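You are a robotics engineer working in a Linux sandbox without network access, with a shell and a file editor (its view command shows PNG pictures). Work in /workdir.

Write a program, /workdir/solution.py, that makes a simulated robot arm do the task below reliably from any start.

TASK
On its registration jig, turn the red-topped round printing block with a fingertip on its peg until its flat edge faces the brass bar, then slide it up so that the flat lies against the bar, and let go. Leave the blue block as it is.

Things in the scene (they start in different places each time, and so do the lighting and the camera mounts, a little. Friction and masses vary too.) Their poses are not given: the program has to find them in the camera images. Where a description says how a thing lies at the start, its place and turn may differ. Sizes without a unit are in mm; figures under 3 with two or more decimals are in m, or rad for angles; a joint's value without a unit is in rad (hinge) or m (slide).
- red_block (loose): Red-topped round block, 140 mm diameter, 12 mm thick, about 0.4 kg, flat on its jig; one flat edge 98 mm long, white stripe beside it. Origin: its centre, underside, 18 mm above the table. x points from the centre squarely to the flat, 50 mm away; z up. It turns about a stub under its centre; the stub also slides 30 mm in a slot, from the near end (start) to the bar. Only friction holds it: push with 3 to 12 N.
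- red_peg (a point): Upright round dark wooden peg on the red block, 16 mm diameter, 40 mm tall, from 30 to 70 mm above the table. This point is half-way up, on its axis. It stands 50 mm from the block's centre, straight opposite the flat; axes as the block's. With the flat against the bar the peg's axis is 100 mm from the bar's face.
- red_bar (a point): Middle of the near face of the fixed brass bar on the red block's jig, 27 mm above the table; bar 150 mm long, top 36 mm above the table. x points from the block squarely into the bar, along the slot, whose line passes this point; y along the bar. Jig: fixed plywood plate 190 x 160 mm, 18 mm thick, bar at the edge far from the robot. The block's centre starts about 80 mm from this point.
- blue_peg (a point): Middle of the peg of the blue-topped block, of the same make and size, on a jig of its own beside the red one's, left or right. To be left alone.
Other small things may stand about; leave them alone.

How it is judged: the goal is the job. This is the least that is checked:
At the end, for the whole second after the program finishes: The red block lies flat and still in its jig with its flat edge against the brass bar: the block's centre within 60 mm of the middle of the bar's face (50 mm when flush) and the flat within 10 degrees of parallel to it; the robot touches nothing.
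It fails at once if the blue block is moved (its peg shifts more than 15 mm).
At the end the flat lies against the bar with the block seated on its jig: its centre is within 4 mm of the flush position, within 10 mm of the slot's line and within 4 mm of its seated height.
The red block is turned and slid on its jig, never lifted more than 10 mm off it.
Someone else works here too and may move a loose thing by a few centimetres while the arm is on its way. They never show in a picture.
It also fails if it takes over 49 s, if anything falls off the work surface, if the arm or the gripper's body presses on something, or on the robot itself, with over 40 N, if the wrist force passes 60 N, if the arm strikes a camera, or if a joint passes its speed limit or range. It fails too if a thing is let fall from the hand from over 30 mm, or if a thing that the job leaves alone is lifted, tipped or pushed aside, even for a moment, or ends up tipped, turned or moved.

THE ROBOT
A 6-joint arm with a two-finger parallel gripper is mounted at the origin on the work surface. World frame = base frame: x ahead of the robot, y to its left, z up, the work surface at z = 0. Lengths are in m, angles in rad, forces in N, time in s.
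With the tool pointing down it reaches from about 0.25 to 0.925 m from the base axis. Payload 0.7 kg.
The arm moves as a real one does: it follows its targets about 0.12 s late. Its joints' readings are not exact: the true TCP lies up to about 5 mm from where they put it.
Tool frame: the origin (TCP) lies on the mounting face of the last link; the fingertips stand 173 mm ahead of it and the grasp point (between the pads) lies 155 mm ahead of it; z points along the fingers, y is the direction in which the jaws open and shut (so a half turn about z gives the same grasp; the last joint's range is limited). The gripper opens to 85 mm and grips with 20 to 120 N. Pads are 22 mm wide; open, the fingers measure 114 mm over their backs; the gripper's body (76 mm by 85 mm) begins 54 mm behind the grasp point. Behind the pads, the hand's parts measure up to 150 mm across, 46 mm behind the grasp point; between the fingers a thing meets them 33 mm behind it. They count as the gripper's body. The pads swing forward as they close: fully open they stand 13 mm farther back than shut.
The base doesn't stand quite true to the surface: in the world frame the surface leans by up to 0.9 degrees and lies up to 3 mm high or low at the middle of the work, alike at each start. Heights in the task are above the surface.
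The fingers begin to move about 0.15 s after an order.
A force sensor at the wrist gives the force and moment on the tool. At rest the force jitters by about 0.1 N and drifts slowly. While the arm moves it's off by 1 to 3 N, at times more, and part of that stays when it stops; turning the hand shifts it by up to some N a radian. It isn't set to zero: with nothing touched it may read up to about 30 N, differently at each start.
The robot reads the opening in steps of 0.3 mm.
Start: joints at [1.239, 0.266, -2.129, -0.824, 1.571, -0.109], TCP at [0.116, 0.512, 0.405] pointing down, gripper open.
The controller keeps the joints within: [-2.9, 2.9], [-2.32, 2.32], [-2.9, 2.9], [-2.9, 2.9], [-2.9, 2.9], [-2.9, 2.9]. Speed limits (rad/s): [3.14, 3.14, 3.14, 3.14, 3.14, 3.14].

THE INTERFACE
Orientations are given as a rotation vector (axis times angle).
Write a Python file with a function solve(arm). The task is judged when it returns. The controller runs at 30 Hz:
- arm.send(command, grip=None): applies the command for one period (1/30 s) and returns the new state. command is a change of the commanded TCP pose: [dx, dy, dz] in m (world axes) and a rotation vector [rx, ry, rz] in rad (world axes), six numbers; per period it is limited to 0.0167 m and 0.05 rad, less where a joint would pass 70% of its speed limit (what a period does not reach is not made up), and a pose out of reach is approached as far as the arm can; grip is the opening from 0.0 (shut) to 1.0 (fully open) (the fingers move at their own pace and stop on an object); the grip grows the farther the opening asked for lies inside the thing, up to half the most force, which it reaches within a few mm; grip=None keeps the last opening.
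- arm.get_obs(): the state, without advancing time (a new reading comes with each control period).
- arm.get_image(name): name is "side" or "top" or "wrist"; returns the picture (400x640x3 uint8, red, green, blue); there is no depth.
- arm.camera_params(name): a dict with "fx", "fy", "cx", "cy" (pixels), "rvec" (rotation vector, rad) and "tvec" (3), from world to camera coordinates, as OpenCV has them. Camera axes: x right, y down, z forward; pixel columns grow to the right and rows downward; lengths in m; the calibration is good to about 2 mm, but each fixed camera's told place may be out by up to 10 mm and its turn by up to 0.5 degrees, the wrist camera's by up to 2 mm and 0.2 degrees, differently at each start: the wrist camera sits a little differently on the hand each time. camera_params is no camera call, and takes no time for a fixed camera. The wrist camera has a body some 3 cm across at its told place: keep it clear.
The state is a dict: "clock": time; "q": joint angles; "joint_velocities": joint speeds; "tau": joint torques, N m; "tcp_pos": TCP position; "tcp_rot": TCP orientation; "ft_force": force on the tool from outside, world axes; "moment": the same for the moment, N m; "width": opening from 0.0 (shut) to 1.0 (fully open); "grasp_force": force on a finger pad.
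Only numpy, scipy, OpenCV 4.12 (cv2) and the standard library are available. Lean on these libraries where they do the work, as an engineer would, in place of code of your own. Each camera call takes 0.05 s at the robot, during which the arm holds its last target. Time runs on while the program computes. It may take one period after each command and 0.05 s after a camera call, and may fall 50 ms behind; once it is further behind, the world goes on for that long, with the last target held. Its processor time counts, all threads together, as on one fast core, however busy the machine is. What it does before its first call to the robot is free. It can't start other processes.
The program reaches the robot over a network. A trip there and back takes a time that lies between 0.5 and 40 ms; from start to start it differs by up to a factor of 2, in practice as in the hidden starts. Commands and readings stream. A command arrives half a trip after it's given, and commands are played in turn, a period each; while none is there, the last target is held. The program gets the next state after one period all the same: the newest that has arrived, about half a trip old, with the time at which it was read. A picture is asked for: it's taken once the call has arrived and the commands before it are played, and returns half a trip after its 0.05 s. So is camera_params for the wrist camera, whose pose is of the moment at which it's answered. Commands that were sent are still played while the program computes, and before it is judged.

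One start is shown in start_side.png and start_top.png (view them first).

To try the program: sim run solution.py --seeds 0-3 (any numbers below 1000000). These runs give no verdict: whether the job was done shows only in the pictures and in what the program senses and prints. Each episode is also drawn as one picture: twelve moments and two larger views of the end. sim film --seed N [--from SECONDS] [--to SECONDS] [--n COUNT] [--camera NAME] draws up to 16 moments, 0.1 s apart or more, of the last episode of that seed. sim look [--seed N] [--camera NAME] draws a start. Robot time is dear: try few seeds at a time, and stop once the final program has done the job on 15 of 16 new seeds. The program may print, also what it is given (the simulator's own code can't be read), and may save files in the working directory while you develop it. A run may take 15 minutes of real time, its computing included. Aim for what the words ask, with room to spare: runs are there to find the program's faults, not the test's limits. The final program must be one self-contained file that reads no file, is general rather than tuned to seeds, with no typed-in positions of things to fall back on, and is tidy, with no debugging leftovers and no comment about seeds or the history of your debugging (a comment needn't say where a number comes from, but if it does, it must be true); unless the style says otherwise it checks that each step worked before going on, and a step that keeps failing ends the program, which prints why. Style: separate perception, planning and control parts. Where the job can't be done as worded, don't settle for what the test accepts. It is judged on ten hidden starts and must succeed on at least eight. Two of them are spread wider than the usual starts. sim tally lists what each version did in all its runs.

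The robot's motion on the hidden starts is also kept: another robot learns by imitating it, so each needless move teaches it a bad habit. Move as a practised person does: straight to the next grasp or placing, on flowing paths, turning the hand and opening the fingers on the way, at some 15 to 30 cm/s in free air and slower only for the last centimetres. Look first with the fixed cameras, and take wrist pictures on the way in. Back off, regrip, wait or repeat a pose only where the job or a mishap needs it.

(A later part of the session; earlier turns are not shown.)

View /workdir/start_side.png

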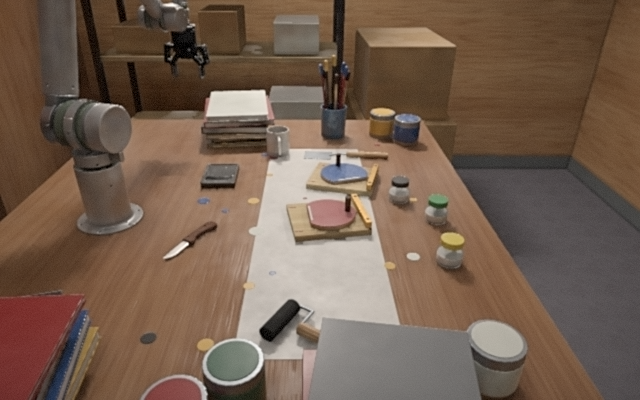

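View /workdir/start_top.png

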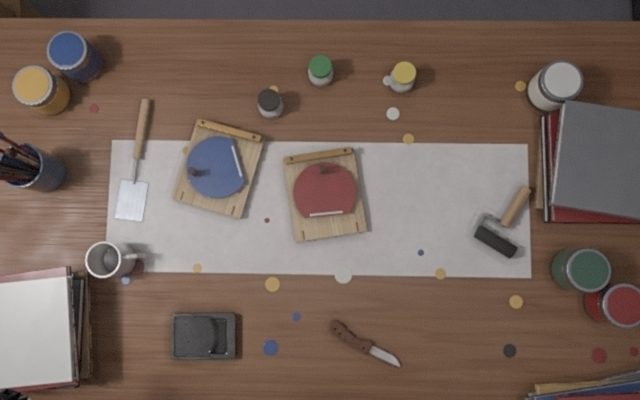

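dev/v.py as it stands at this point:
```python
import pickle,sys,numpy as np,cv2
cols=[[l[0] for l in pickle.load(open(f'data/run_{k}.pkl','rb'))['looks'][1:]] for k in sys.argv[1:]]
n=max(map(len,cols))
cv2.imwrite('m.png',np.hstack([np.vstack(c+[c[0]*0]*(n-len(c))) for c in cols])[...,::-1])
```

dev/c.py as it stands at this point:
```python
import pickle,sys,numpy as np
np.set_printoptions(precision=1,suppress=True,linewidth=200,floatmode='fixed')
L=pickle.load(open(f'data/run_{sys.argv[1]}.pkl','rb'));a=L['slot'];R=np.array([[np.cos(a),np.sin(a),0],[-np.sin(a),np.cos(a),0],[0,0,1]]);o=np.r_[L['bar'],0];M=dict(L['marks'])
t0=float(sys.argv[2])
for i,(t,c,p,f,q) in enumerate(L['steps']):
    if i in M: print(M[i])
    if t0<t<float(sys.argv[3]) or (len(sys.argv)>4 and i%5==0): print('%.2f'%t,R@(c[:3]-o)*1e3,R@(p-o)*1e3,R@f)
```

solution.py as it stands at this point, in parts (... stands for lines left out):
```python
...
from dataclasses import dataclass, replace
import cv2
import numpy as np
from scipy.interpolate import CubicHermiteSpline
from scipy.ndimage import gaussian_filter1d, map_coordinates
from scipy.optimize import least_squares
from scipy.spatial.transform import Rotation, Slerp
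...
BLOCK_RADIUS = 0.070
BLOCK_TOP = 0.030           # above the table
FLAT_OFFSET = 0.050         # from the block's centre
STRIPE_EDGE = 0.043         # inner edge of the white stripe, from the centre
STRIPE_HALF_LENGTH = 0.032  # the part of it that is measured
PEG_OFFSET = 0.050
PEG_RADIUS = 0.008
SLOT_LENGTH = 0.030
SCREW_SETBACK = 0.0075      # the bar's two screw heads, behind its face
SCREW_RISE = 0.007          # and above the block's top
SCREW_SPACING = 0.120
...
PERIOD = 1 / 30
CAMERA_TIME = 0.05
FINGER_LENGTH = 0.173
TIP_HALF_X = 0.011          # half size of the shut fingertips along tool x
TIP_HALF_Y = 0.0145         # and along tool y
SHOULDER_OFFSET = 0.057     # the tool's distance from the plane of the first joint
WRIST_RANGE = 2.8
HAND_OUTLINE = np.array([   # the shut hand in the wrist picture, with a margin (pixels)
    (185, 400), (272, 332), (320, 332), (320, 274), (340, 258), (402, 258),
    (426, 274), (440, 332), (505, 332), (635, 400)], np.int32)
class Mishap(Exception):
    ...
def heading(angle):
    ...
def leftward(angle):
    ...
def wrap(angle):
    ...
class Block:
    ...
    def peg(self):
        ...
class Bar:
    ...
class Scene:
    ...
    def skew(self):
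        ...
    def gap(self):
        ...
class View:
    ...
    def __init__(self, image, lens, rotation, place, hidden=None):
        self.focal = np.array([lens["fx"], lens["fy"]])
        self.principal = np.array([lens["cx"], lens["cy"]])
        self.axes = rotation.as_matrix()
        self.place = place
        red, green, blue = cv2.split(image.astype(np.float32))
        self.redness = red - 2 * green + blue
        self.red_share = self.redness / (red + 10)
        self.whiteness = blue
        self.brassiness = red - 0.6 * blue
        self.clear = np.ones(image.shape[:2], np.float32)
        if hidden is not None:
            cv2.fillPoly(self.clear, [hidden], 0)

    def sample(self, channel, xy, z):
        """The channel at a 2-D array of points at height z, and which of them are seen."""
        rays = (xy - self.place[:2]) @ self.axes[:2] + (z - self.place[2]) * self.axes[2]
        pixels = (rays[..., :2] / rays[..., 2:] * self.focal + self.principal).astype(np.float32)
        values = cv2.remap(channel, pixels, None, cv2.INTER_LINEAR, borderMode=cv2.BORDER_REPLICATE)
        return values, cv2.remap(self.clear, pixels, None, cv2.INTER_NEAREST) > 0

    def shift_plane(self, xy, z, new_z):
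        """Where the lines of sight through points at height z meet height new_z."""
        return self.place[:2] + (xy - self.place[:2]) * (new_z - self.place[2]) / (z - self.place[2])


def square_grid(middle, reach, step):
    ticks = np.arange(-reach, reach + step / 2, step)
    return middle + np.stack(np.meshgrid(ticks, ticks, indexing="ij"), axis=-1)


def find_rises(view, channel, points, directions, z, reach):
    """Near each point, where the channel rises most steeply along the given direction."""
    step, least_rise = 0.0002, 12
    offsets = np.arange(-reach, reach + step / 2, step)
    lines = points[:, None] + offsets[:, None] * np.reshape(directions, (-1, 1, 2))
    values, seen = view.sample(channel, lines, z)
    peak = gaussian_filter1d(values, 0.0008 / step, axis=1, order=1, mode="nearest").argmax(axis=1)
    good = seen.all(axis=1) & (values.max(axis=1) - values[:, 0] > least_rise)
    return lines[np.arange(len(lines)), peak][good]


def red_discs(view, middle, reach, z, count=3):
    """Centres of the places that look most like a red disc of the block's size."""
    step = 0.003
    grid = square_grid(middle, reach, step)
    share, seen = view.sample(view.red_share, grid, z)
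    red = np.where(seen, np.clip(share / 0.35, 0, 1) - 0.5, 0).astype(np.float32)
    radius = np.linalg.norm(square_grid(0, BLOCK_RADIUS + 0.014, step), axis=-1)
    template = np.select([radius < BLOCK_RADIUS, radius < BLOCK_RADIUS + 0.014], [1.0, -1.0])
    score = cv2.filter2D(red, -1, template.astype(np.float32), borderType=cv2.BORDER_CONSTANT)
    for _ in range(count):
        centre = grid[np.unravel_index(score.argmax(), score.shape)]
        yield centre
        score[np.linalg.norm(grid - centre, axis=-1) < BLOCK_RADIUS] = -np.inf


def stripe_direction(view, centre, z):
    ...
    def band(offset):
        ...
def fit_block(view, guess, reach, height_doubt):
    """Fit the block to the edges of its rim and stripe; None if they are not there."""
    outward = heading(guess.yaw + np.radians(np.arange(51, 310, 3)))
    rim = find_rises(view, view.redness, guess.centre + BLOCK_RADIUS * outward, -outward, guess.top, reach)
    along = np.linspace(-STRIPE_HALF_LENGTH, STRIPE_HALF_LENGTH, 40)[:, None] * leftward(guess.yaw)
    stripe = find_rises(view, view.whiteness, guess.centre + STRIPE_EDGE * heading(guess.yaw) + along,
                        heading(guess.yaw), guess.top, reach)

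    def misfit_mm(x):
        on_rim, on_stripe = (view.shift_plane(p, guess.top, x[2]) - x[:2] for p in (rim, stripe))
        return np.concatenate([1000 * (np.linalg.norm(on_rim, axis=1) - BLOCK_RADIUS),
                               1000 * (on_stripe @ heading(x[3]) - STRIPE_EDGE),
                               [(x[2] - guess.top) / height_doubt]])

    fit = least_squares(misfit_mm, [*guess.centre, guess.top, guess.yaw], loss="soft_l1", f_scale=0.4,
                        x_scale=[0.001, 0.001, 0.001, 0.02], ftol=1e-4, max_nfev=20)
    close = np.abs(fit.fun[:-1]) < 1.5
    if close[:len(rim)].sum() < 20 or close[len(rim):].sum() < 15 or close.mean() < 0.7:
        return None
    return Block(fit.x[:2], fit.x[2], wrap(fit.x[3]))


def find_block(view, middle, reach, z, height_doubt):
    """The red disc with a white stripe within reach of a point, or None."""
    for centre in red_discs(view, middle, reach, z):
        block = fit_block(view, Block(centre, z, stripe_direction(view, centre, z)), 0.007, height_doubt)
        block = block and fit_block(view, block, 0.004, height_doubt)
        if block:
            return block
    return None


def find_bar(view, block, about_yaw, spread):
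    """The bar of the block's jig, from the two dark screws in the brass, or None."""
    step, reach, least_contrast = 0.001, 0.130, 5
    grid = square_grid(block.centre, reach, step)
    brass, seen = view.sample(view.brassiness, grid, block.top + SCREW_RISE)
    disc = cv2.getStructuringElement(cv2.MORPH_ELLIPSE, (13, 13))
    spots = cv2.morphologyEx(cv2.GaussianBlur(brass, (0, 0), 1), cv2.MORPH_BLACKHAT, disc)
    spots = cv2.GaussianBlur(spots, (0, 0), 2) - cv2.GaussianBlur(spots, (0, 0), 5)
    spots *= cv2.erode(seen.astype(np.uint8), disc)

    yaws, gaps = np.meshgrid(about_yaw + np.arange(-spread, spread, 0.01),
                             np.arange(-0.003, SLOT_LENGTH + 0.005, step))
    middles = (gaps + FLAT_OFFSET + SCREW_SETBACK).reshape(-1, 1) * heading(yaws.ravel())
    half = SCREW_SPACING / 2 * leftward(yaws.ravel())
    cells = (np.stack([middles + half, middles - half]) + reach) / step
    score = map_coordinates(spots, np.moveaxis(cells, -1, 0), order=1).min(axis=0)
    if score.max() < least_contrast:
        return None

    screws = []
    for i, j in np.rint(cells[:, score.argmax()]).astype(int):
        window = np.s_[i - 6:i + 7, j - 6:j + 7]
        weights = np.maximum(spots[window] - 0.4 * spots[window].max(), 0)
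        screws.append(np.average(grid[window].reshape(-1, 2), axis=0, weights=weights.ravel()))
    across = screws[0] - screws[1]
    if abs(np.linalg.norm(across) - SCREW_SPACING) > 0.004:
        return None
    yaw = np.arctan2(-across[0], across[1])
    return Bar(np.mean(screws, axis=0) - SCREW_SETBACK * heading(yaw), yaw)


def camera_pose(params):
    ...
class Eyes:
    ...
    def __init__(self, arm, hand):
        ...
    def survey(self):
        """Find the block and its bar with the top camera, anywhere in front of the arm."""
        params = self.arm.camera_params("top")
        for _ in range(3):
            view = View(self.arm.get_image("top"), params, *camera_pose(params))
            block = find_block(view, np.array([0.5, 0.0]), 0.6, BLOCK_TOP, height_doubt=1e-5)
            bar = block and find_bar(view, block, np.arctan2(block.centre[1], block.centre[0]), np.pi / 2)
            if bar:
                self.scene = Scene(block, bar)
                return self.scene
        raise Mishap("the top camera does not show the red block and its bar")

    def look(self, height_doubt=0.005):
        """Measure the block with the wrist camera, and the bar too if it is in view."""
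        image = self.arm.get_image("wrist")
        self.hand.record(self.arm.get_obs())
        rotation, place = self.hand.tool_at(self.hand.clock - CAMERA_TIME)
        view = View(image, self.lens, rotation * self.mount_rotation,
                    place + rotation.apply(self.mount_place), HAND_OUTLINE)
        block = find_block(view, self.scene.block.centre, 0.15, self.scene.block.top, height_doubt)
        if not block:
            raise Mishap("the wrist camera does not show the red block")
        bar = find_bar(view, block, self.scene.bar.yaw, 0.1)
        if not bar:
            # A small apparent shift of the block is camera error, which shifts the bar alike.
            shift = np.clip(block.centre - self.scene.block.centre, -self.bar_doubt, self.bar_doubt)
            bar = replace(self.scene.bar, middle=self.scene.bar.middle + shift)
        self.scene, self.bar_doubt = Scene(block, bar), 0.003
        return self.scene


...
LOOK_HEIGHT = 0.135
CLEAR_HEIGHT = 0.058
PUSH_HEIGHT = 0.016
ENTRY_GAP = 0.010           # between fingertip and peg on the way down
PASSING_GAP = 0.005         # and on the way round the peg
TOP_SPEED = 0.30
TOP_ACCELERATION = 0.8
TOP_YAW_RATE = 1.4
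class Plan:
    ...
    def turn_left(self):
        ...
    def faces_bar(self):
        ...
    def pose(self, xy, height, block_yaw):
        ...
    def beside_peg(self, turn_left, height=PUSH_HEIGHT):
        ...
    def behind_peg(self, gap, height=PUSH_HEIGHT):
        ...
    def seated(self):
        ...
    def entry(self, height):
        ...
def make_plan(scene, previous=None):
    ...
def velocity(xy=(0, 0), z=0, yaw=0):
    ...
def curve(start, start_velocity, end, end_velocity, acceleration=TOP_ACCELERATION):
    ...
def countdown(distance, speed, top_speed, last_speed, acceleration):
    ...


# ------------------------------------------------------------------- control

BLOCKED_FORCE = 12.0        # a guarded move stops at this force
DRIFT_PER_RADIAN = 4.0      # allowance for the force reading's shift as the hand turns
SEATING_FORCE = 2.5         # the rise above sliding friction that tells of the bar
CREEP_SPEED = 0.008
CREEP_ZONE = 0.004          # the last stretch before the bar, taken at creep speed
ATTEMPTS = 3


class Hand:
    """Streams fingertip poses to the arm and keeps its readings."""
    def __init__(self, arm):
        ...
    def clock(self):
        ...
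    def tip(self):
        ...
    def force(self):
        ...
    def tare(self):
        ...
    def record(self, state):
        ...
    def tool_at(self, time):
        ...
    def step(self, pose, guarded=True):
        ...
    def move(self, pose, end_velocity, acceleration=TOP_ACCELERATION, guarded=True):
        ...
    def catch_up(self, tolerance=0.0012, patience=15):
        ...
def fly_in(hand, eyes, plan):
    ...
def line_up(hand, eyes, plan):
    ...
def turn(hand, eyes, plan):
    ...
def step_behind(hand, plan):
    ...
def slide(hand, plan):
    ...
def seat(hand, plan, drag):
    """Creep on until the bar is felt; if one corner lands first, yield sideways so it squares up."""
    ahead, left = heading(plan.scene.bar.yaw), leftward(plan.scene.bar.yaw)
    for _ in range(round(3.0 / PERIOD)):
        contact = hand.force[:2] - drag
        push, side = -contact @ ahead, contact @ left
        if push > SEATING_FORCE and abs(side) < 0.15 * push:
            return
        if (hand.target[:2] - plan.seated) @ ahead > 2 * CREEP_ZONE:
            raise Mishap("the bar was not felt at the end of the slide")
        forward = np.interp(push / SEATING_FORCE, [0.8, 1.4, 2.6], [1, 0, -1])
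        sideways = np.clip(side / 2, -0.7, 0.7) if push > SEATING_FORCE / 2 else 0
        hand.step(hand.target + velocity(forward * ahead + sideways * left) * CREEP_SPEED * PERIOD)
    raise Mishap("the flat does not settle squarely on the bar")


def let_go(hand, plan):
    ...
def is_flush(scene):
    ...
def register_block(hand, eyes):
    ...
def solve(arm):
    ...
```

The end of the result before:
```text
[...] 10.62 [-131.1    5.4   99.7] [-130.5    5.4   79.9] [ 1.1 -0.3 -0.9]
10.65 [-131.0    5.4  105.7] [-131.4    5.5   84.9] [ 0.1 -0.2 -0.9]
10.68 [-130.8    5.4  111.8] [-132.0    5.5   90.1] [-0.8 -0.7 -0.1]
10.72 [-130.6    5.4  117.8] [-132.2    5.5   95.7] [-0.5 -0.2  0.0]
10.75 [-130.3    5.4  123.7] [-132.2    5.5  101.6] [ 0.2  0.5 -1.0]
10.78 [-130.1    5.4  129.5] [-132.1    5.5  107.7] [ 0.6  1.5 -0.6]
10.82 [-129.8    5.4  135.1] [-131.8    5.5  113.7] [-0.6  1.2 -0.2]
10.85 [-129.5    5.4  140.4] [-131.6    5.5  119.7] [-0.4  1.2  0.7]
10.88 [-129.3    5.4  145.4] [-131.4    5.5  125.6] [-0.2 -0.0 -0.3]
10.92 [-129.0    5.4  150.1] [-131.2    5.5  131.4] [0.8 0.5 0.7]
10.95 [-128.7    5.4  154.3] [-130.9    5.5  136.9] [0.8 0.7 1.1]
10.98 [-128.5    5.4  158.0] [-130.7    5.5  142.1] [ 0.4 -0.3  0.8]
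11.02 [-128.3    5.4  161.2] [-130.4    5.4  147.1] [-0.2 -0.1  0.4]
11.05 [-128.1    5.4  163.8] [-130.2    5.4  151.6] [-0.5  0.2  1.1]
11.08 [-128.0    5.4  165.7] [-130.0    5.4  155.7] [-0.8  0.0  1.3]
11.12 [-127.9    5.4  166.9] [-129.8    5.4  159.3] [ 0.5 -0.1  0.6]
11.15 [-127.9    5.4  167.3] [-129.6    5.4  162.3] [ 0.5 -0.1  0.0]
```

```bash
cd /workdir; python3 dev/v.py 12475 11963; python3 dev/c.py 11474 7.5 9.7 | awk 'NR%2==0'; python3 dev/c.py 11963 10.0 10.7
```

View /workdir/m.png

```text
line_up
step_behind
7.53 [-149.6   -1.4   48.0] [-155.2   -0.4   48.5] [ 0.1 -0.5 -0.4]
7.60 [-147.0   -1.4   48.0] [-153.2    0.4   48.4] [-0.2 -0.3 -0.4]
7.67 [-144.3   -1.0   48.0] [-150.6    0.6   48.4] [ 0.4  0.2 -0.2]
7.73 [-141.6    0.0   48.0] [-147.8    0.5   48.3] [-1.4 -0.2  0.9]
7.80 [-139.0    1.0   48.0] [-144.8    0.7   48.3] [-1.0 -0.4  0.4]
7.87 [-136.3    2.0   48.0] [-141.8    1.2   48.3] [-0.8 -0.4  0.3]
7.93 [-133.7    3.0   48.0] [-138.9    1.9   48.4] [-0.4 -0.4 -0.6]
8.00 [-131.5    3.7   48.0] [-136.0    2.7   48.5] [-0.3 -0.4 -1.1]
8.07 [-129.7    3.6   48.0] [-133.4    3.4   48.7] [-0.6 -0.6 -1.3]
8.13 [-128.3    3.6   48.0] [-131.3    3.7   48.8] [-0.6 -0.3 -0.6]
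8.20 [-127.4    3.6   48.0] [-129.5    3.8   48.9] [-0.4 -0.4 -0.8]
8.27 [-126.8    3.6   48.0] [-128.2    3.7   49.0] [-0.2 -0.1 -1.1]
8.33 [-126.5    3.6   48.0] [-127.3    3.7   49.0] [-0.6 -0.1 -0.7]
8.37 [-126.2    3.6   48.0] [-127.0    3.7   49.0] [-0.6 -0.2 -0.8]
8.43 [-125.7    3.6   48.0] [-126.5    3.7   49.0] [-0.4  0.1 -0.9]
8.50 [-125.1    3.6   48.0] [-126.0    3.7   49.1] [-0.6  0.0 -1.0]
8.57 [-124.6    3.6   48.0] [-125.5    3.7   49.1] [-0.5  0.2 -0.8]
8.63 [-124.1    3.6   48.0] [-125.0    3.7   49.1] [-0.6 -0.2 -0.8]
8.70 [-123.5    3.6   48.0] [-124.5    3.7   49.2] [-0.5 -0.0 -0.5]
8.77 [-123.0    3.6   48.0] [-123.9    3.7   49.2] [-0.6 -0.0 -0.7]
8.83 [-122.5    3.6   48.0] [-123.4    3.7   49.3] [-0.5 -0.1 -0.7]
8.90 [-121.9    3.6   48.0] [-122.8    3.7   49.3] [-0.6 -0.3 -0.7]
8.97 [-121.4    3.6   48.0] [-122.3    3.7   49.4] [-0.4  0.0 -0.8]
9.03 [-120.9    3.6   48.0] [-121.7    3.7   49.2] [-0.8 -0.1  0.7]
9.10 [-120.3    3.6   48.0] [-121.2    3.7   49.1] [-2.6 -0.6  3.0]
9.17 [-120.0    3.5   48.0] [-120.9    3.7   49.0] [-3.7 -1.3  4.6]
9.23 [-120.0    3.1   48.0] [-120.6    3.6   48.9] [-6.1 -2.2  7.5]
9.30 [-120.4    2.8   48.0] [-120.5    3.4   48.9] [-4.8 -1.5  5.6]
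9.37 [-120.5    2.4   48.0] [-120.4    3.2   48.9] [-4.3 -1.4  5.4]
9.43 [-120.6    2.1   48.0] [-120.3    3.0   48.9] [-4.9 -0.6  5.5]
9.47 [-122.1    2.2   48.2] [-120.2    3.0   48.9] [-5.5  0.1  5.7]
9.53 [-125.4    2.2   49.4] [-120.2    3.0   48.9] [-5.7  0.3  6.0]
9.60 [-127.6    2.2   52.0] [-120.7    2.7   48.8] [ 0.9 -0.4 -0.1]
9.67 [-129.0    2.2   56.3] [-122.7    1.7   48.6] [ 0.4 -0.2 -1.2]
fly_in
line_up
turn
step_behind
slide
seat
10.01 [-123.5    0.9   47.7] [-124.3   -0.0   48.9] [-0.6  0.1 -0.6]
10.04 [-123.2    0.9   47.7] [-124.0    0.1   48.9] [-0.7  0.1 -0.7]
10.07 [-122.9    0.9   47.7] [-123.8    0.2   49.0] [-1.0  0.0 -0.4]
10.11 [-122.7    0.9   47.7] [-123.5    0.4   49.0] [-1.0  0.2 -0.2]
10.14 [-122.4    0.9   47.7] [-123.2    0.5   48.9] [-0.8  0.0  0.7]
10.18 [-122.1    0.9   47.7] [-123.0    0.6   48.8] [-2.4  0.5  2.2]
10.21 [-121.9    1.0   47.7] [-122.8    0.7   48.8] [-2.3  0.5  2.1]
10.24 [-121.6    1.0   47.7] [-122.5    0.8   48.7] [-2.3  0.7  2.4]
10.28 [-121.3    1.1   47.7] [-122.3    0.9   48.6] [-2.4  1.0  2.8]
10.31 [-121.1    1.2   47.7] [-122.1    1.0   48.5] [-3.7  1.5  4.1]
10.34 [-121.0    1.4   47.7] [-121.9    1.1   48.5] [-4.3  1.5  4.5]
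10.38 [-121.0    1.6   47.7] [-121.7    1.3   48.4] [-5.3  1.8  5.7]
10.41 [-121.1    1.8   47.7] [-121.6    1.4   48.4] [-7.2  0.0  7.4]
let_go
10.44 [-122.6    1.8   47.9] [-121.6    1.5   48.4] [-7.8 -1.5  8.3]
10.47 [-124.3    1.8   48.3] [-121.6    1.5   48.4] [-7.8 -2.1  8.2]
10.51 [-125.9    1.8   49.1] [-121.6    1.5   48.4] [-7.7 -2.2  8.2]
10.54 [-127.3    1.8   50.3] [-121.6    1.5   48.4] [-6.9 -2.2  8.0]
10.57 [-128.1    1.8   51.7] [-121.9    1.6   48.2] [ 0.1 -0.0 -0.1]
10.61 [-128.9    1.8   53.6] [-122.6    1.6   48.1] [0.6 0.4 0.0]
10.64 [-129.5    1.8   56.1] [-123.8    1.7   48.2] [ 0.1  0.0 -0.3]
10.68 [-130.1    1.8   59.2] [-125.1    1.8   49.1] [-0.2  0.5 -0.5]
```

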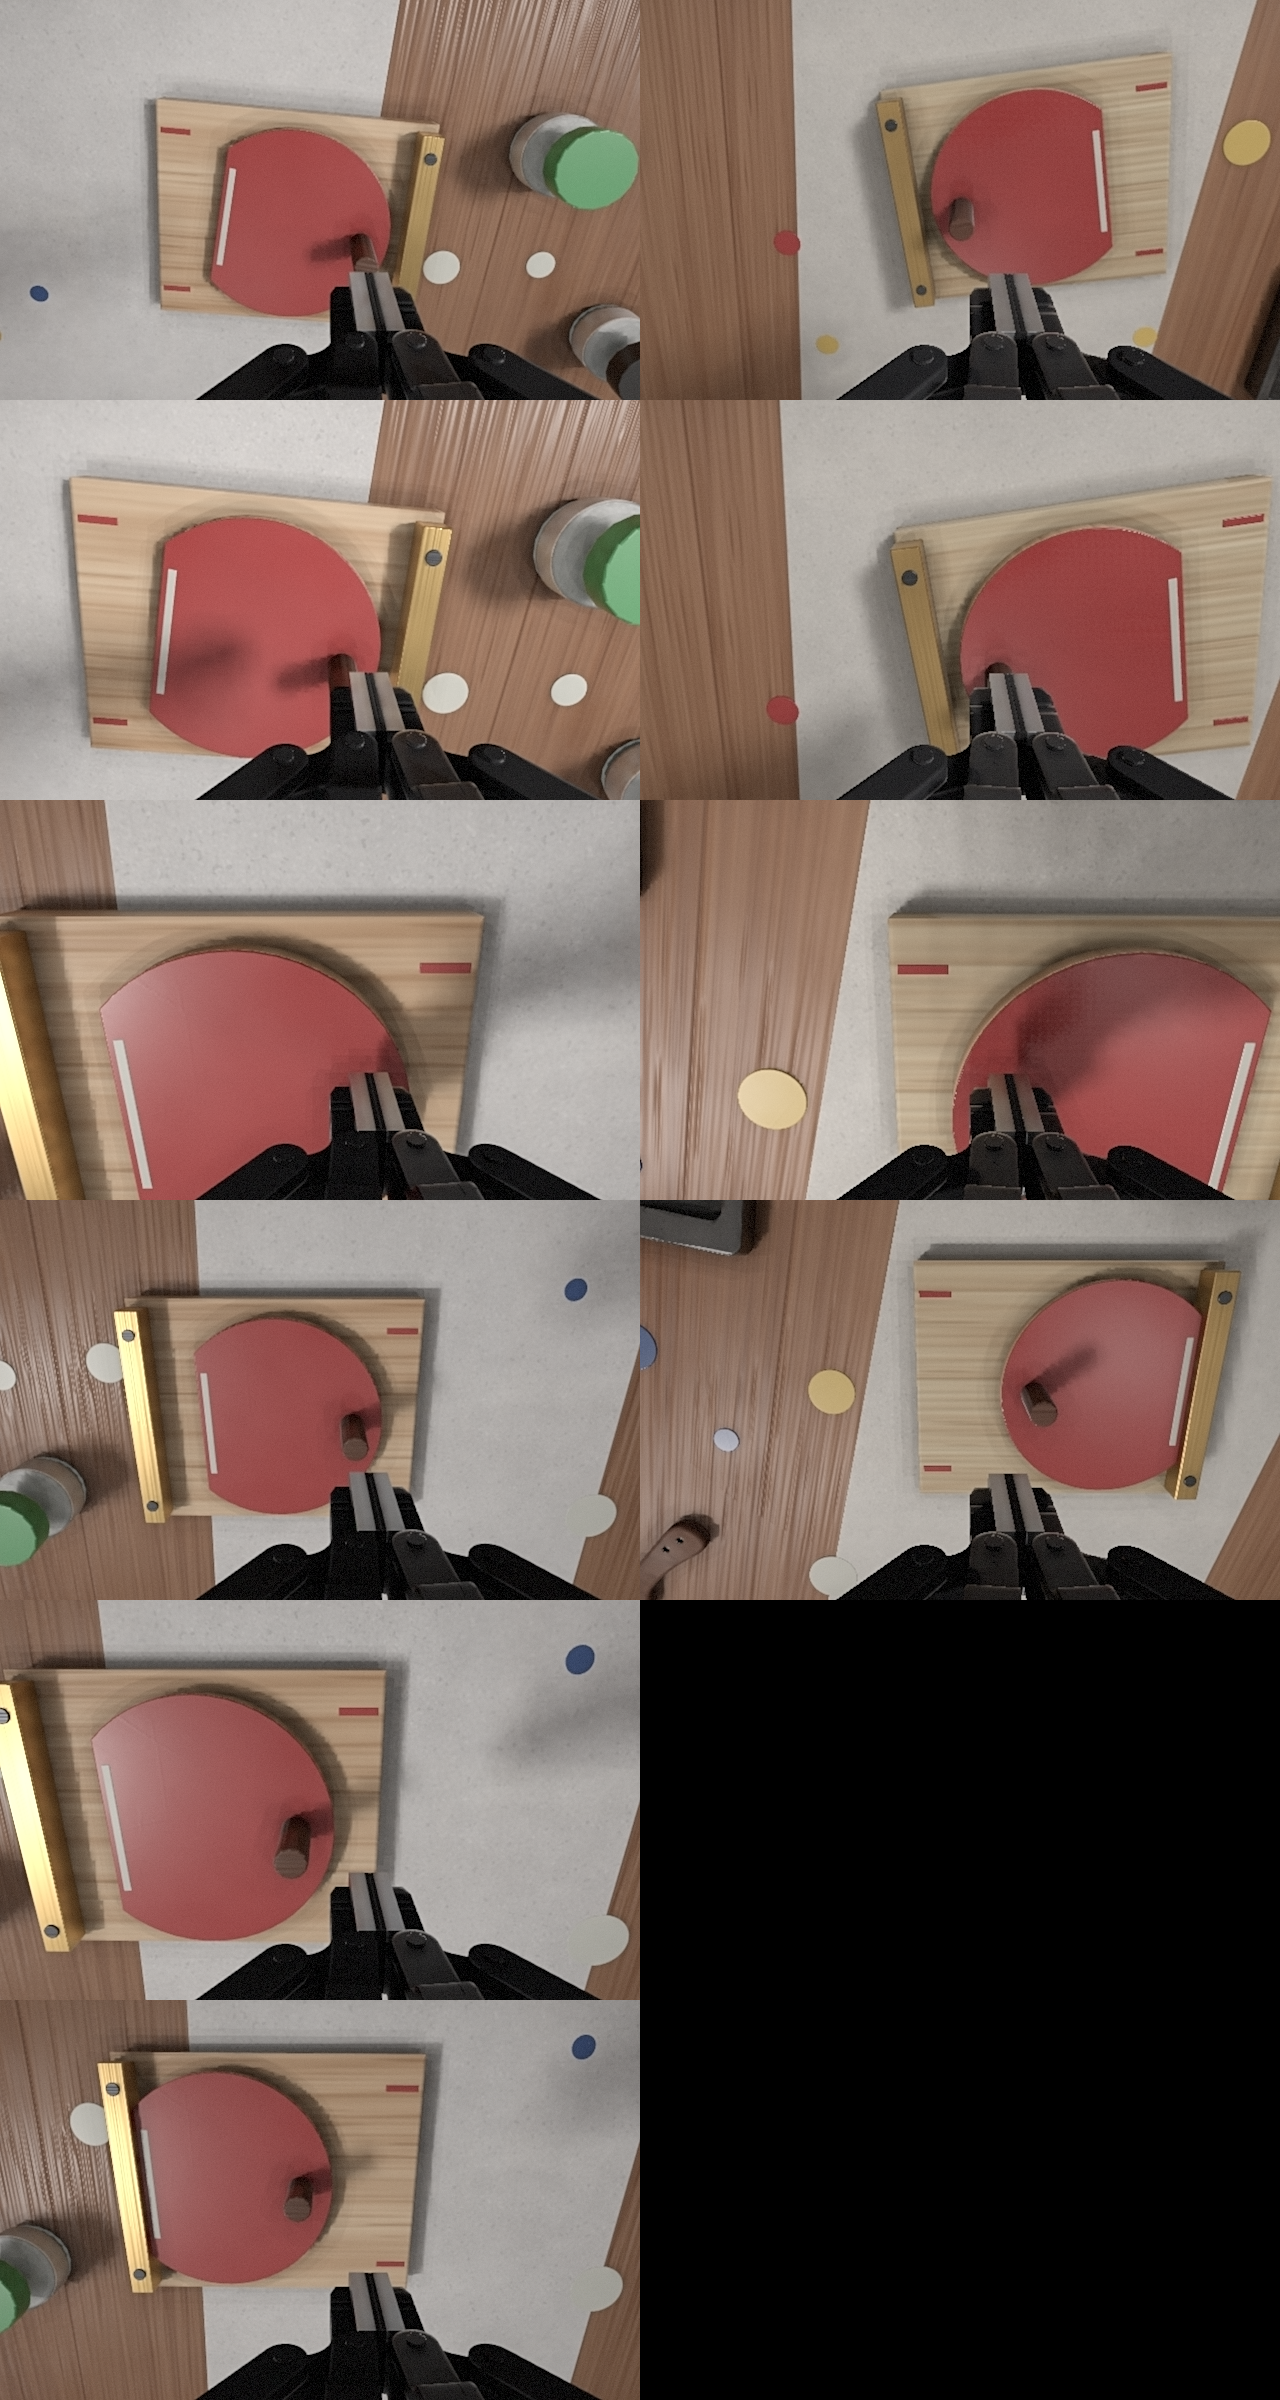

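```bash
cd /workdir; cat > dev/d.py <<'E'
import sys;sys.path.insert(0,'.')
from solution import *
import pickle,glob
np.set_printoptions(precision=1,suppress=True,linewidth=200)
for f in sorted(glob.glob('data/run*')):
    L=pickle.load(open(f,'rb'));b=None;out=[]
    for im,lens,rv,pl,hid in L['looks']:
        v=View(im,lens,Rotation.from_rotvec(rv),pl,None if hid is None else HAND_OUTLINE)
        a=(np.array([.5,0]),.6,.03) if b is None else (b.centre,.15,b.top)
        n=find_block(v,*a,1e-5 if b is None else .005);c=next(red_discs(v,*a));b=n or b
        out.append('%s%.1fmm/%.0f'%('' if n else 'FAIL ',np.linalg.norm(c-b.centre)*1e3,np.degrees(wrap(stripe_direction(v,c,a[2])-b.yaw))))
    print(f,out)
E
python3 dev/d.py
```

```text
data/run_11067.pkl ['2.6mm/1', '1.7mm/4', '3.0mm/-2', '1.7mm/2', '2.0mm/1']
data/run_11474.pkl ['3.0mm/1', '0.6mm/5', '1.3mm/3', '7.5mm/-10', '2.5mm/-3']
data/run_11566.pkl ['3.1mm/-0', '0.5mm/3', '3.7mm/-3', '2.4mm/5', '0.9mm/-2']
data/run_11684.pkl ['0.5mm/-1', '0.8mm/-1', '2.3mm/-5', '1.9mm/0', '0.8mm/1']
data/run_11880.pkl ['3.7mm/-1', '1.4mm/1', '3.1mm/-3', '0.6mm/1', '1.7mm/2']
data/run_11963.pkl ['4.9mm/-0', '2.0mm/-2', '2.8mm/-2', '3.1mm/2', '0.0mm/-4']
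data/run_11983.pkl ['2.5mm/1', '3.2mm/1', '1.1mm/-1', '5.0mm/-1', '2.4mm/3']
data/run_12338.pkl ['2.0mm/2', '2.2mm/2', '0.5mm/2', '9.0mm/-11', '1.5mm/2']
data/run_12475.pkl ['3.3mm/-0', '0.4mm/2', '3.0mm/-2', '7.9mm/-13', '2.3mm/-1', '3.4mm/-2', '3.4mm/-0']
```

```bash
cd /workdir; python3 - <<'E'
s=open('solution.py').read()
def rep(a,b):
    global s
    assert s.count(a)==1,a
    s=s.replace(a,b)
def between(a,b,new):
    global s
    i=s.index(a);j=s.index(b,i);s=s[:i]+new+s[j:]
rep("Centres of the places that look most like a red disc of the block's size.","Centres of the circles of the block's size with the most red just inside their rim.")
between("    red = np.where(seen","    for _ in range(count)",'''    red = np.clip(share, -0.1, 0.3)
    seen = cv2.erode(seen.astype(np.uint8), None)
    spokes = square_grid(0, step * round(BLOCK_RADIUS / step + 2), step)
    ring = np.maximum(1 - np.abs(np.linalg.norm(spokes, axis=-1) - BLOCK_RADIUS) / step, 0)
    score = -(cv2.filter2D(cv2.Sobel(red, -1, 0, 1) * seen, -1, ring * spokes[..., 0])
              + cv2.filter2D(cv2.Sobel(red, -1, 1, 0) * seen, -1, ring * spokes[..., 1]))
''')
rep('''        block = fit_block(view, Block(centre, z, stripe_direction(view, centre, z)), 0.007, height_doubt)
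        block = block and fit_block(view, block, 0.004, height_doubt)
        if block:
''','''        block = Block(centre, z, stripe_direction(view, centre, z))
        for edge_reach in (0.008, 0.006, 0.004):
            block, matches = fit_block(view, block, edge_reach, height_doubt)
        if matches and abs(block.top - z) < 0.015:
''')
rep("; None if they are not there.\"\"\"","; also tells whether they match it.\"\"\"")
between("    if close[:len(rim)]","\n\ndef find_block",'''    matches = close[:len(rim)].sum() >= 20 and close[len(rim):].sum() >= 12 and close.mean() > 0.7
    return Block(fit.x[:2], fit.x[2], wrap(fit.x[3])), matches
''')
rep("[0.8, 1.4, 2.6]","[0.4, 1.4, 2.4]")
rep("CREEP_SPEED = 0.008","CREEP_SPEED = 0.0075")
open('solution.py','w').write(s)
E
python3 dev/d.py
cat > dev/e.py <<'E'
import sys;sys.path.insert(0,'.')
from solution import *
import pickle,glob,time,collections
cv2.setNumThreads(1)
rng=np.random.default_rng(0);res=collections.defaultdict(list);T=[]
Y,X=np.mgrid[:400,:640];bad=[]
for f in sorted(glob.glob('data/run*')):
    L=pickle.load(open(f,'rb'));b=None
    for im,lens,rv,pl,hid in L['looks']:
        R=Rotation.from_rotvec(rv);mk=lambda i:View(i,lens,R,pl,None if hid is None else HAND_OUTLINE)
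        a=(np.array([.5,0]),.6,.03,1e-5) if b is None else (b.centre,.15,b.top,.005)
        t=time.process_time();v=mk(im);b=find_block(v,*a);r=find_bar(v,b,0,1.57);T.append(time.process_time()-t)
        for amp in (0,.15,.3,.6,1.0):
          for k in range(2):
            p=R.inv().apply(np.r_[b.centre+rng.normal(0,.04,2),.03]-pl);u=p[:2]/p[2]*lens['fx']+[320,200];sg=.15*lens['fx']
            g=amp*np.exp(-((X-u[0])**2+(Y-u[1])**2)/2/sg**2)[...,None]
            j=(255*np.clip(((im/255)**2.2+g)*rng.uniform(.85,1.15,3)*rng.uniform(.5,1.1),0,1)**(1/2.2)+rng.normal(0,1.5,im.shape)).clip(0,255).astype('u1')
            w=mk(j);n=find_block(w,a[0]+rng.normal(0,.01,2),a[1],a[2]+(hid is not None)*rng.normal(0,.003),a[3])
            st='none' if not n else 'ok' if np.linalg.norm(n.centre-b.centre)<.002 and abs(wrap(n.yaw-b.yaw))<.03 and abs(n.top-b.top)<.003 else 'WRONG'
            if st=='WRONG': print(f,amp,(n.centre-b.centre)*1e3,n.top-b.top,np.degrees(wrap(n.yaw-b.yaw)))
            if st=='ok' and r:
                q=find_bar(w,n,0,1.57);st='nobar' if not q else 'ok' if abs(q.yaw-r.yaw)<.02 else 'WRONGBAR'
            res[hid is None,amp].append(st)
for k in sorted(res): print(k,dict(collections.Counter(res[k])))
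print(np.round(T,3))
E
OPENBLAS_NUM_THREADS=1 python3 dev/e.py
```

```text
data/run_11067.pkl ['2.6mm/1', '1.7mm/4', '0.3mm/2', '1.8mm/2', '1.2mm/1']
data/run_11474.pkl ['1.2mm/3', '0.5mm/5', '1.3mm/3', '1.2mm/6', '0.7mm/-3']
data/run_11566.pkl ['0.7mm/-0', '0.5mm/3', '0.6mm/1', '1.4mm/7', '0.9mm/-2']
data/run_11684.pkl ['0.5mm/-1', '0.8mm/-1', '2.3mm/-5', '1.9mm/0', '0.8mm/1']
data/run_11880.pkl ['2.0mm/-1', '1.4mm/1', '0.4mm/-5', '0.6mm/1', '1.7mm/2']
data/run_11963.pkl ['2.4mm/-0', '2.0mm/-2', '0.6mm/-2', '3.2mm/2', '0.1mm/-4']
data/run_11983.pkl ['2.5mm/1', '1.5mm/-1', '1.1mm/-1', '1.9mm/-3', '2.4mm/3']
data/run_12338.pkl ['1.6mm/0', '0.8mm/0', '0.5mm/2', '1.2mm/1', '1.5mm/2']
data/run_12475.pkl ['3.2mm/-0', '0.3mm/2', '0.6mm/-4', '1.4mm/-2', '2.3mm/-2', '0.4mm/2', '0.9mm/2']
data/run_11067.pkl 0 [  27.16652792 -444.03889119] 4.164082361597654e-07 112.35679437712074
data/run_11067.pkl 0.6 [  27.32170936 -444.00460706] 4.3141092675655357e-07 112.36131802177047
data/run_11566.pkl 0.15 [-88.99984406 249.39675352] 3.4213555064055434e-07 -42.05876673448619
data/run_11566.pkl 0.3 [-89.769565   250.43339747] 3.281776447261464e-07 -42.0140999438705
data/run_11684.pkl 0.3 [-2.80198397  2.06452362] 5.963318538138029e-07 0.3275958297589944
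data/run_11880.pkl 1.0 [  36.67996636 -363.4083799 ] 2.3232294439276546e-07 -4.579245500181802
data/run_11963.pkl 0.15 [  59.66782078 -303.00612865] 2.985251625758911e-07 7.046980456313937
data/run_11963.pkl 0.3 [  60.2835165  -304.41388164] 1.1442643629497318e-07 7.253106264180229
data/run_11983.pkl 0.6 [-0.51061117  2.3762131 ] 2.2876429755722127e-07 -0.18786486293755217
data/run_11983.pkl 0.6 [-0.66286681  2.54367814] 4.0299138468966045e-07 0.004925126193731569
data/run_12338.pkl 0.3 [ -15.60807296 -280.33110189] 5.043735270583716e-07 99.1457653250925
data/run_12475.pkl 0.15 [-86.12036601 343.75622804] 3.3553292392782263e-07 104.00268258199924
data/run_12475.pkl 0.6 [-86.3448349  343.61338405] 2.1742415913864055e-07 103.98932878713308
(False, 0) {'ok': 75, 'nobar': 1}
(False, 0.15) {'ok': 73, 'nobar': 3}
(False, 0.3) {'ok': 73, 'nobar': 3}
(False, 0.6) {'ok': 74, 'nobar': 2}
(False, 1.0) {'ok': 72, 'nobar': 2, 'none': 2}
(True, 0) {'WRONG': 1, 'ok': 10, 'none': 6, 'nobar': 1}
(True, 0.15) {'nobar': 3, 'ok': 5, 'WRONG': 3, 'none': 7}
(True, 0.3) {'none': 9, 'nobar': 1, 'WRONG': 4, 'ok': 4}
(True, 0.6) {'WRONG': 4, 'none': 13, 'ok': 1}
(True, 1.0) {'none': 17, 'WRONG': 1}
[0.077 0.033 0.03  0.034 0.031 0.064 0.033 0.033 0.033 0.037 0.074 0.038
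 0.036 0.038 0.035 0.075 0.036 0.039 0.036 0.035 0.071 0.036 0.037 0.037
 0.035 0.066 0.035 0.034 0.031 0.034 0.063 0.032 0.034 0.032 0.033 0.061
 0.038 0.035 0.036 0.037 0.071 0.037 0.037 0.03  0.031 0.027 0.029]
```

```bash
cd /workdir; python3 - <<'E'
s=open('solution.py').read()
def rep(a,b):
    global s
    assert s.count(a)==1,a
    s=s.replace(a,b)
rep('''        self.redness = red - 2 * green + blue
''','''        self.redness = red - green - np.abs(green - blue)
''')
rep('''        if matches and abs(block.top - z) < 0.015:
''','''        if matches and abs(block.top - z) < 0.015 and is_red(view, block):
''')
rep('''def find_block(''','''def is_red(view, block):
    share, seen = view.sample(view.red_share, square_grid(block.centre, 0.03, 0.005), block.top)
    return seen.any() and np.median(share[seen]) > 0.05


def find_block(''')
open('solution.py','w').write(s)
E
cat > dev/g.py <<'E'
import sys;sys.path.insert(0,'.')
from solution import *
import pickle,glob
np.set_printoptions(precision=3,suppress=True,linewidth=200)
rng=np.random.default_rng(0)
for f in sorted(glob.glob('data/run*'))[:6]:
    im,lens,rv,pl,hid=pickle.load(open(f,'rb'))['looks'][0]
    for k in range(3):
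        v=View(im,lens,Rotation.from_rotvec(rv),pl);m=np.array([.5,0])+rng.normal(0,.01,2)
        print(list(red_discs(v,m,.6,.03)),find_block(v,m,.6,.03,1e-5) is not None)
E
python3 dev/g.py; OPENBLAS_NUM_THREADS=1 python3 dev/e.py
```

```text
[array([0.495, 0.266]), array([ 0.066, -0.601]), array([ 0.459, -0.526])] True
[array([0.494, 0.265]), array([ 0.065, -0.545]), array([ 0.458, -0.524])] True
[array([0.495, 0.265]), array([ 0.066, -0.59 ]), array([ 0.459, -0.524])] True
[array([0.474, 0.213]), array([ 0.696, -0.576]), array([0.891, 0.582])] True
[array([0.475, 0.212]), array([0.892, 0.581]), array([ 0.079, -0.613])] True
[array([0.476, 0.21 ]), array([0.89 , 0.585]), array([ 0.08 , -0.561])] True
[array([ 0.618, -0.026]), array([ 0.075, -0.602]), array([0.903, 0.583])] True
[array([ 0.617, -0.028]), array([0.902, 0.584]), array([ 0.074, -0.607])] True
[array([ 0.618, -0.027]), array([ 0.075, -0.603]), array([0.891, 0.591])] True
[array([ 0.579, -0.2  ]), array([ 0.075, -0.554]), array([0.897, 0.577])] True
[array([ 0.58 , -0.199]), array([ 0.709, -0.571]), array([ 0.076, -0.553])] True
[array([ 0.577, -0.2  ]), array([ 0.073, -0.569]), array([0.895, 0.58 ])] True
[array([0.5  , 0.193]), array([ 0.071, -0.584]), array([ 0.47 , -0.542])] True
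[array([0.499, 0.192]), array([ 0.07 , -0.582]), array([0.886, 0.585])] True
[array([0.501, 0.194]), array([ 0.069, -0.583]), array([ 0.714, -0.58 ])] True
[array([0.514, 0.139]), array([ 0.076, -0.566]), array([ 0.469, -0.539])] True
[array([0.513, 0.137]), array([ 0.711, -0.58 ]), array([ 0.075, -0.565])] True
[array([0.514, 0.139]), array([ 0.712, -0.578]), array([ 0.076, -0.566])] True
data/run_11067.pkl 0.3 [-0.9471598   2.05109502] 5.397491539826937e-07 -0.121085616018388
data/run_11880.pkl 0.3 [-0.38759902  3.348726  ] 5.572506956603995e-07 -0.1989768132978408
data/run_12475.pkl 0.6 [0.65310498 1.06066596] 0.004598024933595235 -0.022914501259457855
(False, 0) {'ok': 75, 'nobar': 1}
(False, 0.15) {'ok': 73, 'nobar': 3}
(False, 0.3) {'ok': 73, 'nobar': 3}
(False, 0.6) {'ok': 66, 'none': 7, 'nobar': 2, 'WRONG': 1}
(False, 1.0) {'ok': 58, 'none': 16, 'nobar': 2}
(True, 0) {'ok': 11, 'none': 3, 'nobar': 4}
(True, 0.15) {'nobar': 1, 'ok': 3, 'none': 14}
(True, 0.3) {'none': 14, 'WRONG': 2, 'ok': 2}
(True, 0.6) {'none': 18}
(True, 1.0) {'none': 18}
[0.085 0.037 0.034 0.036 0.037 0.069 0.036 0.035 0.036 0.035 0.066 0.037
 0.037 0.038 0.036 0.064 0.035 0.034 0.032 0.032 0.063 0.035 0.029 0.031
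 0.034 0.058 0.029 0.033 0.033 0.03  0.062 0.032 0.033 0.031 0.038 0.071
 0.029 0.027 0.028 0.03  0.064 0.037 0.034 0.032 0.033 0.031 0.032]
```

```bash
cd /workdir; python3 - <<'E'
s=open('solution.py').read()
def rep(a,b):
    global s
    assert s.count(a)==1,a
    s=s.replace(a,b)
rep('''        self.redness = red - green - np.abs(green - blue)
        self.red_share = self.redness / (red + 10)
''','''        self.redness = red - 2 * green + blue
        self.red_share = np.minimum(self.redness, red - blue) / (red + 10)
''')
rep('''    def shift_plane(''','''    def pixel_size(self, z):
        return (self.place[2] - z) / self.focal[0]

    def shift_plane(''')
rep("step, least_rise = 0.0002, 12","step, least_rise = 0.0002, 6\n    blur = max(0.0008, view.pixel_size(z))")
rep("0.0008 / step","blur / step")
rep("np.abs(fit.fun[:-1]) < 1.5","np.abs(fit.fun[:-1]) < max(1.5, 1000 * view.pixel_size(guess.top))")
rep("> 0.05\n","> 0.02\n")
rep("SCREW_SPACING) > 0.004","SCREW_SPACING) > 0.003 + 1.5 * view.pixel_size(block.top)")
open('solution.py','w').write(s)
d=s.replace("    if score.max() < least_contrast:","    print('score %.1f second %.1f'%(score.max(),score[np.abs(yaws.ravel()-yaws.ravel()[score.argmax()])>.15].max()),end=' ')\n    if score.max() < least_contrast:").replace("    across = screws[0] - screws[1]\n","    across = screws[0] - screws[1]\n    print('sp %.1f'%(1e3*np.linalg.norm(across)),end=' ')\n")
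exec(d)
import pickle,glob
for f in sorted(glob.glob('data/run*')):
    b=None
    for im,lens,rv,pl,hid in pickle.load(open(f,'rb'))['looks']:
        v=View(im,lens,Rotation.from_rotvec(rv),pl,hid)
        b=find_block(v,*((np.array([.5,0]),.6,.03,1e-5) if b is None else (b.centre,.15,b.top,.005)));find_bar(v,b,0,1.57);print('|',end='')
    print()
E
OPENBLAS_NUM_THREADS=1 python3 dev/e.py
```

```text
score 6.5 second 1.1 sp 119.1 |score 24.5 second 2.8 sp 119.7 |score 3.3 second 2.7 |score 0.0 second 0.0 |score 25.2 second 1.8 sp 120.3 |
score 6.5 second 1.2 sp 119.4 |score 31.0 second 7.0 sp 120.1 |score 32.5 second 4.0 sp 119.9 |score 5.8 second 3.3 sp 116.6 |score 27.6 second 2.7 sp 120.2 |
score 9.5 second 4.8 sp 120.2 |score 8.1 second 2.3 sp 118.1 |score 32.8 second 8.0 sp 119.1 |score 0.0 second 0.0 |score 30.0 second 1.2 sp 120.2 |
score 6.9 second 3.8 sp 119.5 |score 3.5 second 3.4 |score 38.4 second 6.3 sp 119.1 |score 0.0 second 0.0 |score 28.1 second 1.2 sp 120.5 |
score 10.8 second 1.0 sp 119.8 |score 32.2 second 8.0 sp 120.0 |score 34.9 second 8.8 sp 119.6 |score 0.0 second 0.0 |score 30.0 second 0.7 sp 120.3 |
score 7.5 second 1.7 sp 120.2 |score 28.5 second 2.7 sp 119.4 |score 3.2 second 2.9 |score 0.0 second 0.0 |score 29.6 second 1.5 sp 120.2 |
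score 9.8 second 1.2 sp 120.7 |score 38.3 second 2.6 sp 118.2 |score 47.5 second 2.0 sp 119.1 |score 0.0 second 0.0 |score 43.0 second 0.7 sp 119.7 |
score 7.1 second 3.5 sp 119.6 |score 20.7 second 2.6 sp 120.2 |score 3.3 second 1.7 |score 5.1 second 4.6 sp 120.6 |score 26.7 second 5.4 sp 120.1 |
score 11.8 second 2.3 sp 119.9 |score 2.8 second 1.5 |score 3.9 second 0.4 |score 12.4 second 1.1 sp 117.2 |score 41.3 second 11.5 sp 119.6 |score 11.2 second 2.2 sp 117.7 |score 45.6 second 1.8 sp 119.6 |
data/run_11067.pkl 0.3 [ -39.86094132 -788.47095107] 6.686735474943639e-07 17.652330816631128
data/run_11067.pkl 0.3 [-0.81366532  2.17025302] 5.033362290192411e-07 -0.25320612531285175
data/run_11067.pkl 0.6 [ -38.4752506  -791.07220427] 5.870608036917524e-07 14.680836162775014
data/run_11067.pkl 0.6 [ -39.45808217 -790.21583649] 6.052418218029099e-07 16.209649425992268
data/run_11067.pkl 1.0 [-216.85119545 -878.07036924] 6.463092096578582e-07 -108.86202956017752
data/run_11067.pkl 1.0 [ -38.55639433 -790.63247649] 5.921299813700653e-07 14.75636064648001
data/run_11474.pkl 0.3 [  -5.36120657 -747.58335388] 5.938672111710508e-07 84.7073166209377
data/run_11474.pkl 0.6 [  -2.16488218 -753.04058443] 4.980945316444829e-07 83.79132099438664
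data/run_11566.pkl 0.15 [-149.09745687 -503.88057323] 6.367756370875832e-07 -46.17112982381235
data/run_11566.pkl 0.3 [-148.91839251 -508.01387241] 6.240222632271364e-07 -35.18118708760249
data/run_11566.pkl 0.6 [-150.75697634 -505.50124354] 6.365660560475606e-07 -32.97403286971888
data/run_11684.pkl 1.0 [223.04485448 683.1218829 ] 6.957537762378174e-07 166.71945480429443
data/run_11880.pkl 0.3 [ -34.54458923 -729.12933792] 4.70971347303617e-07 23.182030195072368
data/run_11880.pkl 0.6 [-0.14350684  2.00449148] 4.95983956048246e-07 -0.07299695551988057
data/run_11880.pkl 1.0 [ -32.07891342 -735.92540435] 4.211848286216069e-07 25.651666477639015
data/run_11880.pkl 1.0 [ -31.60573578 -734.58273565] 4.462405555245852e-07 22.970369677633848
data/run_11963.pkl 0.3 [ -47.31652514 -671.83307054] 4.250360511465212e-07 31.13975467860736
data/run_11963.pkl 0.3 [ -44.97034039 -674.39244886] 3.949275346228076e-07 29.80361931351197
data/run_11963.pkl 0.6 [ -45.83171829 -673.32870628] 4.027437752116003e-07 29.63195962708404
data/run_11963.pkl 1.0 [ -44.76559736 -675.35621354] 4.0510571136173623e-07 22.555278458086818
data/run_11963.pkl 1.0 [ -45.72166332 -672.73824212] 4.0066399146707066e-07 31.31884321995265
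data/run_12338.pkl 0.6 [-199.72111173 -751.99375426] 7.087975201144903e-07 -72.25245548176625
data/run_12338.pkl 0.6 [-194.62161788 -754.62331125] 7.213509415626707e-07 -66.83856932495944
(False, 0) {'ok': 75, 'nobar': 1}
(False, 0.15) {'ok': 72, 'nobar': 4}
(False, 0.3) {'ok': 73, 'nobar': 3}
(False, 0.6) {'ok': 72, 'none': 2, 'nobar': 2}
(False, 1.0) {'ok': 66, 'none': 8, 'nobar': 2}
(True, 0) {'ok': 14, 'nobar': 4}
(True, 0.15) {'nobar': 3, 'ok': 13, 'WRONG': 1, 'none': 1}
(True, 0.3) {'WRONG': 7, 'nobar': 1, 'ok': 9, 'none': 1}
(True, 0.6) {'WRONG': 8, 'none': 8, 'ok': 2}
(True, 1.0) {'WRONG': 7, 'none': 11}
[0.071 0.029 0.026 0.034 0.033 0.064 0.036 0.036 0.039 0.036 0.061 0.038
 0.035 0.035 0.032 0.062 0.052 0.037 0.03  0.034 0.066 0.037 0.037 0.039
 0.037 0.076 0.031 0.034 0.035 0.035 0.064 0.033 0.036 0.033 0.044 0.066
 0.033 0.036 0.033 0.033 0.077 0.033 0.031 0.031 0.034 0.029 0.032]
```

```bash
cd /workdir; python3 - <<'E'
s=open('solution.py').read()
def rep(a,b):
    global s
    assert s.count(a)==1,a
    s=s.replace(a,b)
def between(a,b,new):
    global s
    i=s.index(a);j=s.index(b,i);s=s[:i]+new+s[j:]
between("def find_rises","def red_discs",'''def find_rises(view, channel, points, directions, z, reach):
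    """Near each point, where the channel rises most steeply along the given direction.

    Returns the rises found and the number of points that were in view.
    """
    step, least_rise = 0.0002, 8
    blur = max(0.0008, view.pixel_size(z))
    offsets = np.arange(-reach, reach + step / 2, step)
    lines = points[:, None] + offsets[:, None] * np.reshape(directions, (-1, 1, 2))
    values, seen = view.sample(channel, lines, z)
    in_view = seen.all(axis=1)
    peak = gaussian_filter1d(values, blur / step, axis=1, order=1, mode="nearest").argmax(axis=1)
    good = in_view & (values.max(axis=1) - values[:, 0] > least_rise)
    return lines[np.arange(len(lines)), peak][good], in_view.sum()


''')
rep("np.clip(share, -0.1, 0.3)","np.clip(share, -0.05, 0.12)")
rep("count=3","count=4")
between("    rim = find_rises","\n    def misfit_mm",'''    rim, rim_count = find_rises(
        view, view.redness, guess.centre + BLOCK_RADIUS * outward, -outward, guess.top, reach)
    ahead = heading(guess.yaw)
    along = np.linspace(-STRIPE_HALF_LENGTH, STRIPE_HALF_LENGTH, 40)[:, None] * leftward(guess.yaw)
    stripe, stripe_count = find_rises(
        view, view.whiteness, guess.centre + STRIPE_EDGE * ahead + along, ahead, guess.top, reach)
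''')
between("    matches = close","    return Block(fit",'''    matches = (close[:len(rim)].sum() >= max(20, 0.7 * rim_count)
               and close[len(rim):].sum() >= max(12, 0.6 * stripe_count))
''')
rep("def find_bar(view, block, about_yaw, spread):","def find_bar(view, block, about_yaw, spread, least_contrast):")
rep("step, reach, least_contrast = 0.001, 0.130, 5","step, reach = 0.001, 0.130")
rep('''            bar = block and find_bar(view, block, np.arctan2(block.centre[1], block.centre[0]), np.pi / 2)''','''            bar = block and find_bar(view, block, about_yaw=0, spread=1.3, least_contrast=2)''')
rep("self.scene.bar.yaw, 0.1)","self.scene.bar.yaw, spread=0.7, least_contrast=14)")
rep('''    score = map_coordinates(spots, np.moveaxis(cells, -1, 0), order=1).min(axis=0)
''','''    score = map_coordinates(spots, np.moveaxis(cells, -1, 0), order=1).min(axis=0)
    between = np.linspace(cells[0], cells[1], 8)[1:-1]
    yellow, _ = view.sample(view.yellowness, grid, block.top + SCREW_RISE)
    bridge = map_coordinates(cv2.blur(yellow, (3, 3)), np.moveaxis(between, -1, 0), order=0).min(axis=0)
    score *= bridge > 0.6 * bridge.max()
''')
rep("        self.brassiness = red - 0.6 * blue\n","        self.yellowness = green - blue\n        self.brassiness = red - 0.6 * blue\n")
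rep("from the two dark screws in the brass","from two dark screws with brass between them")
open('solution.py','w').write(s)
E
sed -i 's/0,1.57)/0,*((1.3,2) if hid is None else (.7,14)))/g' dev/e.py; OPENBLAS_NUM_THREADS=1 python3 dev/e.py
```

```text
data/run_11067.pkl 0.3 [-0.84758676  2.29616117] 4.412287235612544e-07 -0.2599413685280007
data/run_11684.pkl 0.6 [-1.90320666  1.28438058] 5.807345312587586e-07 -0.021587277489365057
(False, 0) {'ok': 70, 'none': 6}
(False, 0.15) {'ok': 70, 'none': 6}
(False, 0.3) {'ok': 68, 'none': 8}
(False, 0.6) {'ok': 62, 'nobar': 8, 'none': 6}
(False, 1.0) {'ok': 54, 'nobar': 9, 'none': 13}
(True, 0) {'ok': 16, 'none': 2}
(True, 0.15) {'ok': 12, 'none': 6}
(True, 0.3) {'ok': 10, 'WRONG': 1, 'none': 7}
(True, 0.6) {'none': 12, 'WRONG': 1, 'ok': 5}
(True, 1.0) {'none': 18}
[0.106 0.048 0.042 0.04  0.04  0.084 0.041 0.042 0.044 0.049 0.073 0.037
 0.041 0.04  0.036 0.07  0.039 0.068 0.04  0.031 0.079 0.044 0.043 0.041
 0.039 0.075 0.044 0.042 0.046 0.045 0.082 0.046 0.044 0.046 0.046 0.082
 0.043 0.039 0.035 0.041 0.08  0.037 0.038 0.041 0.037 0.048 0.039]
```

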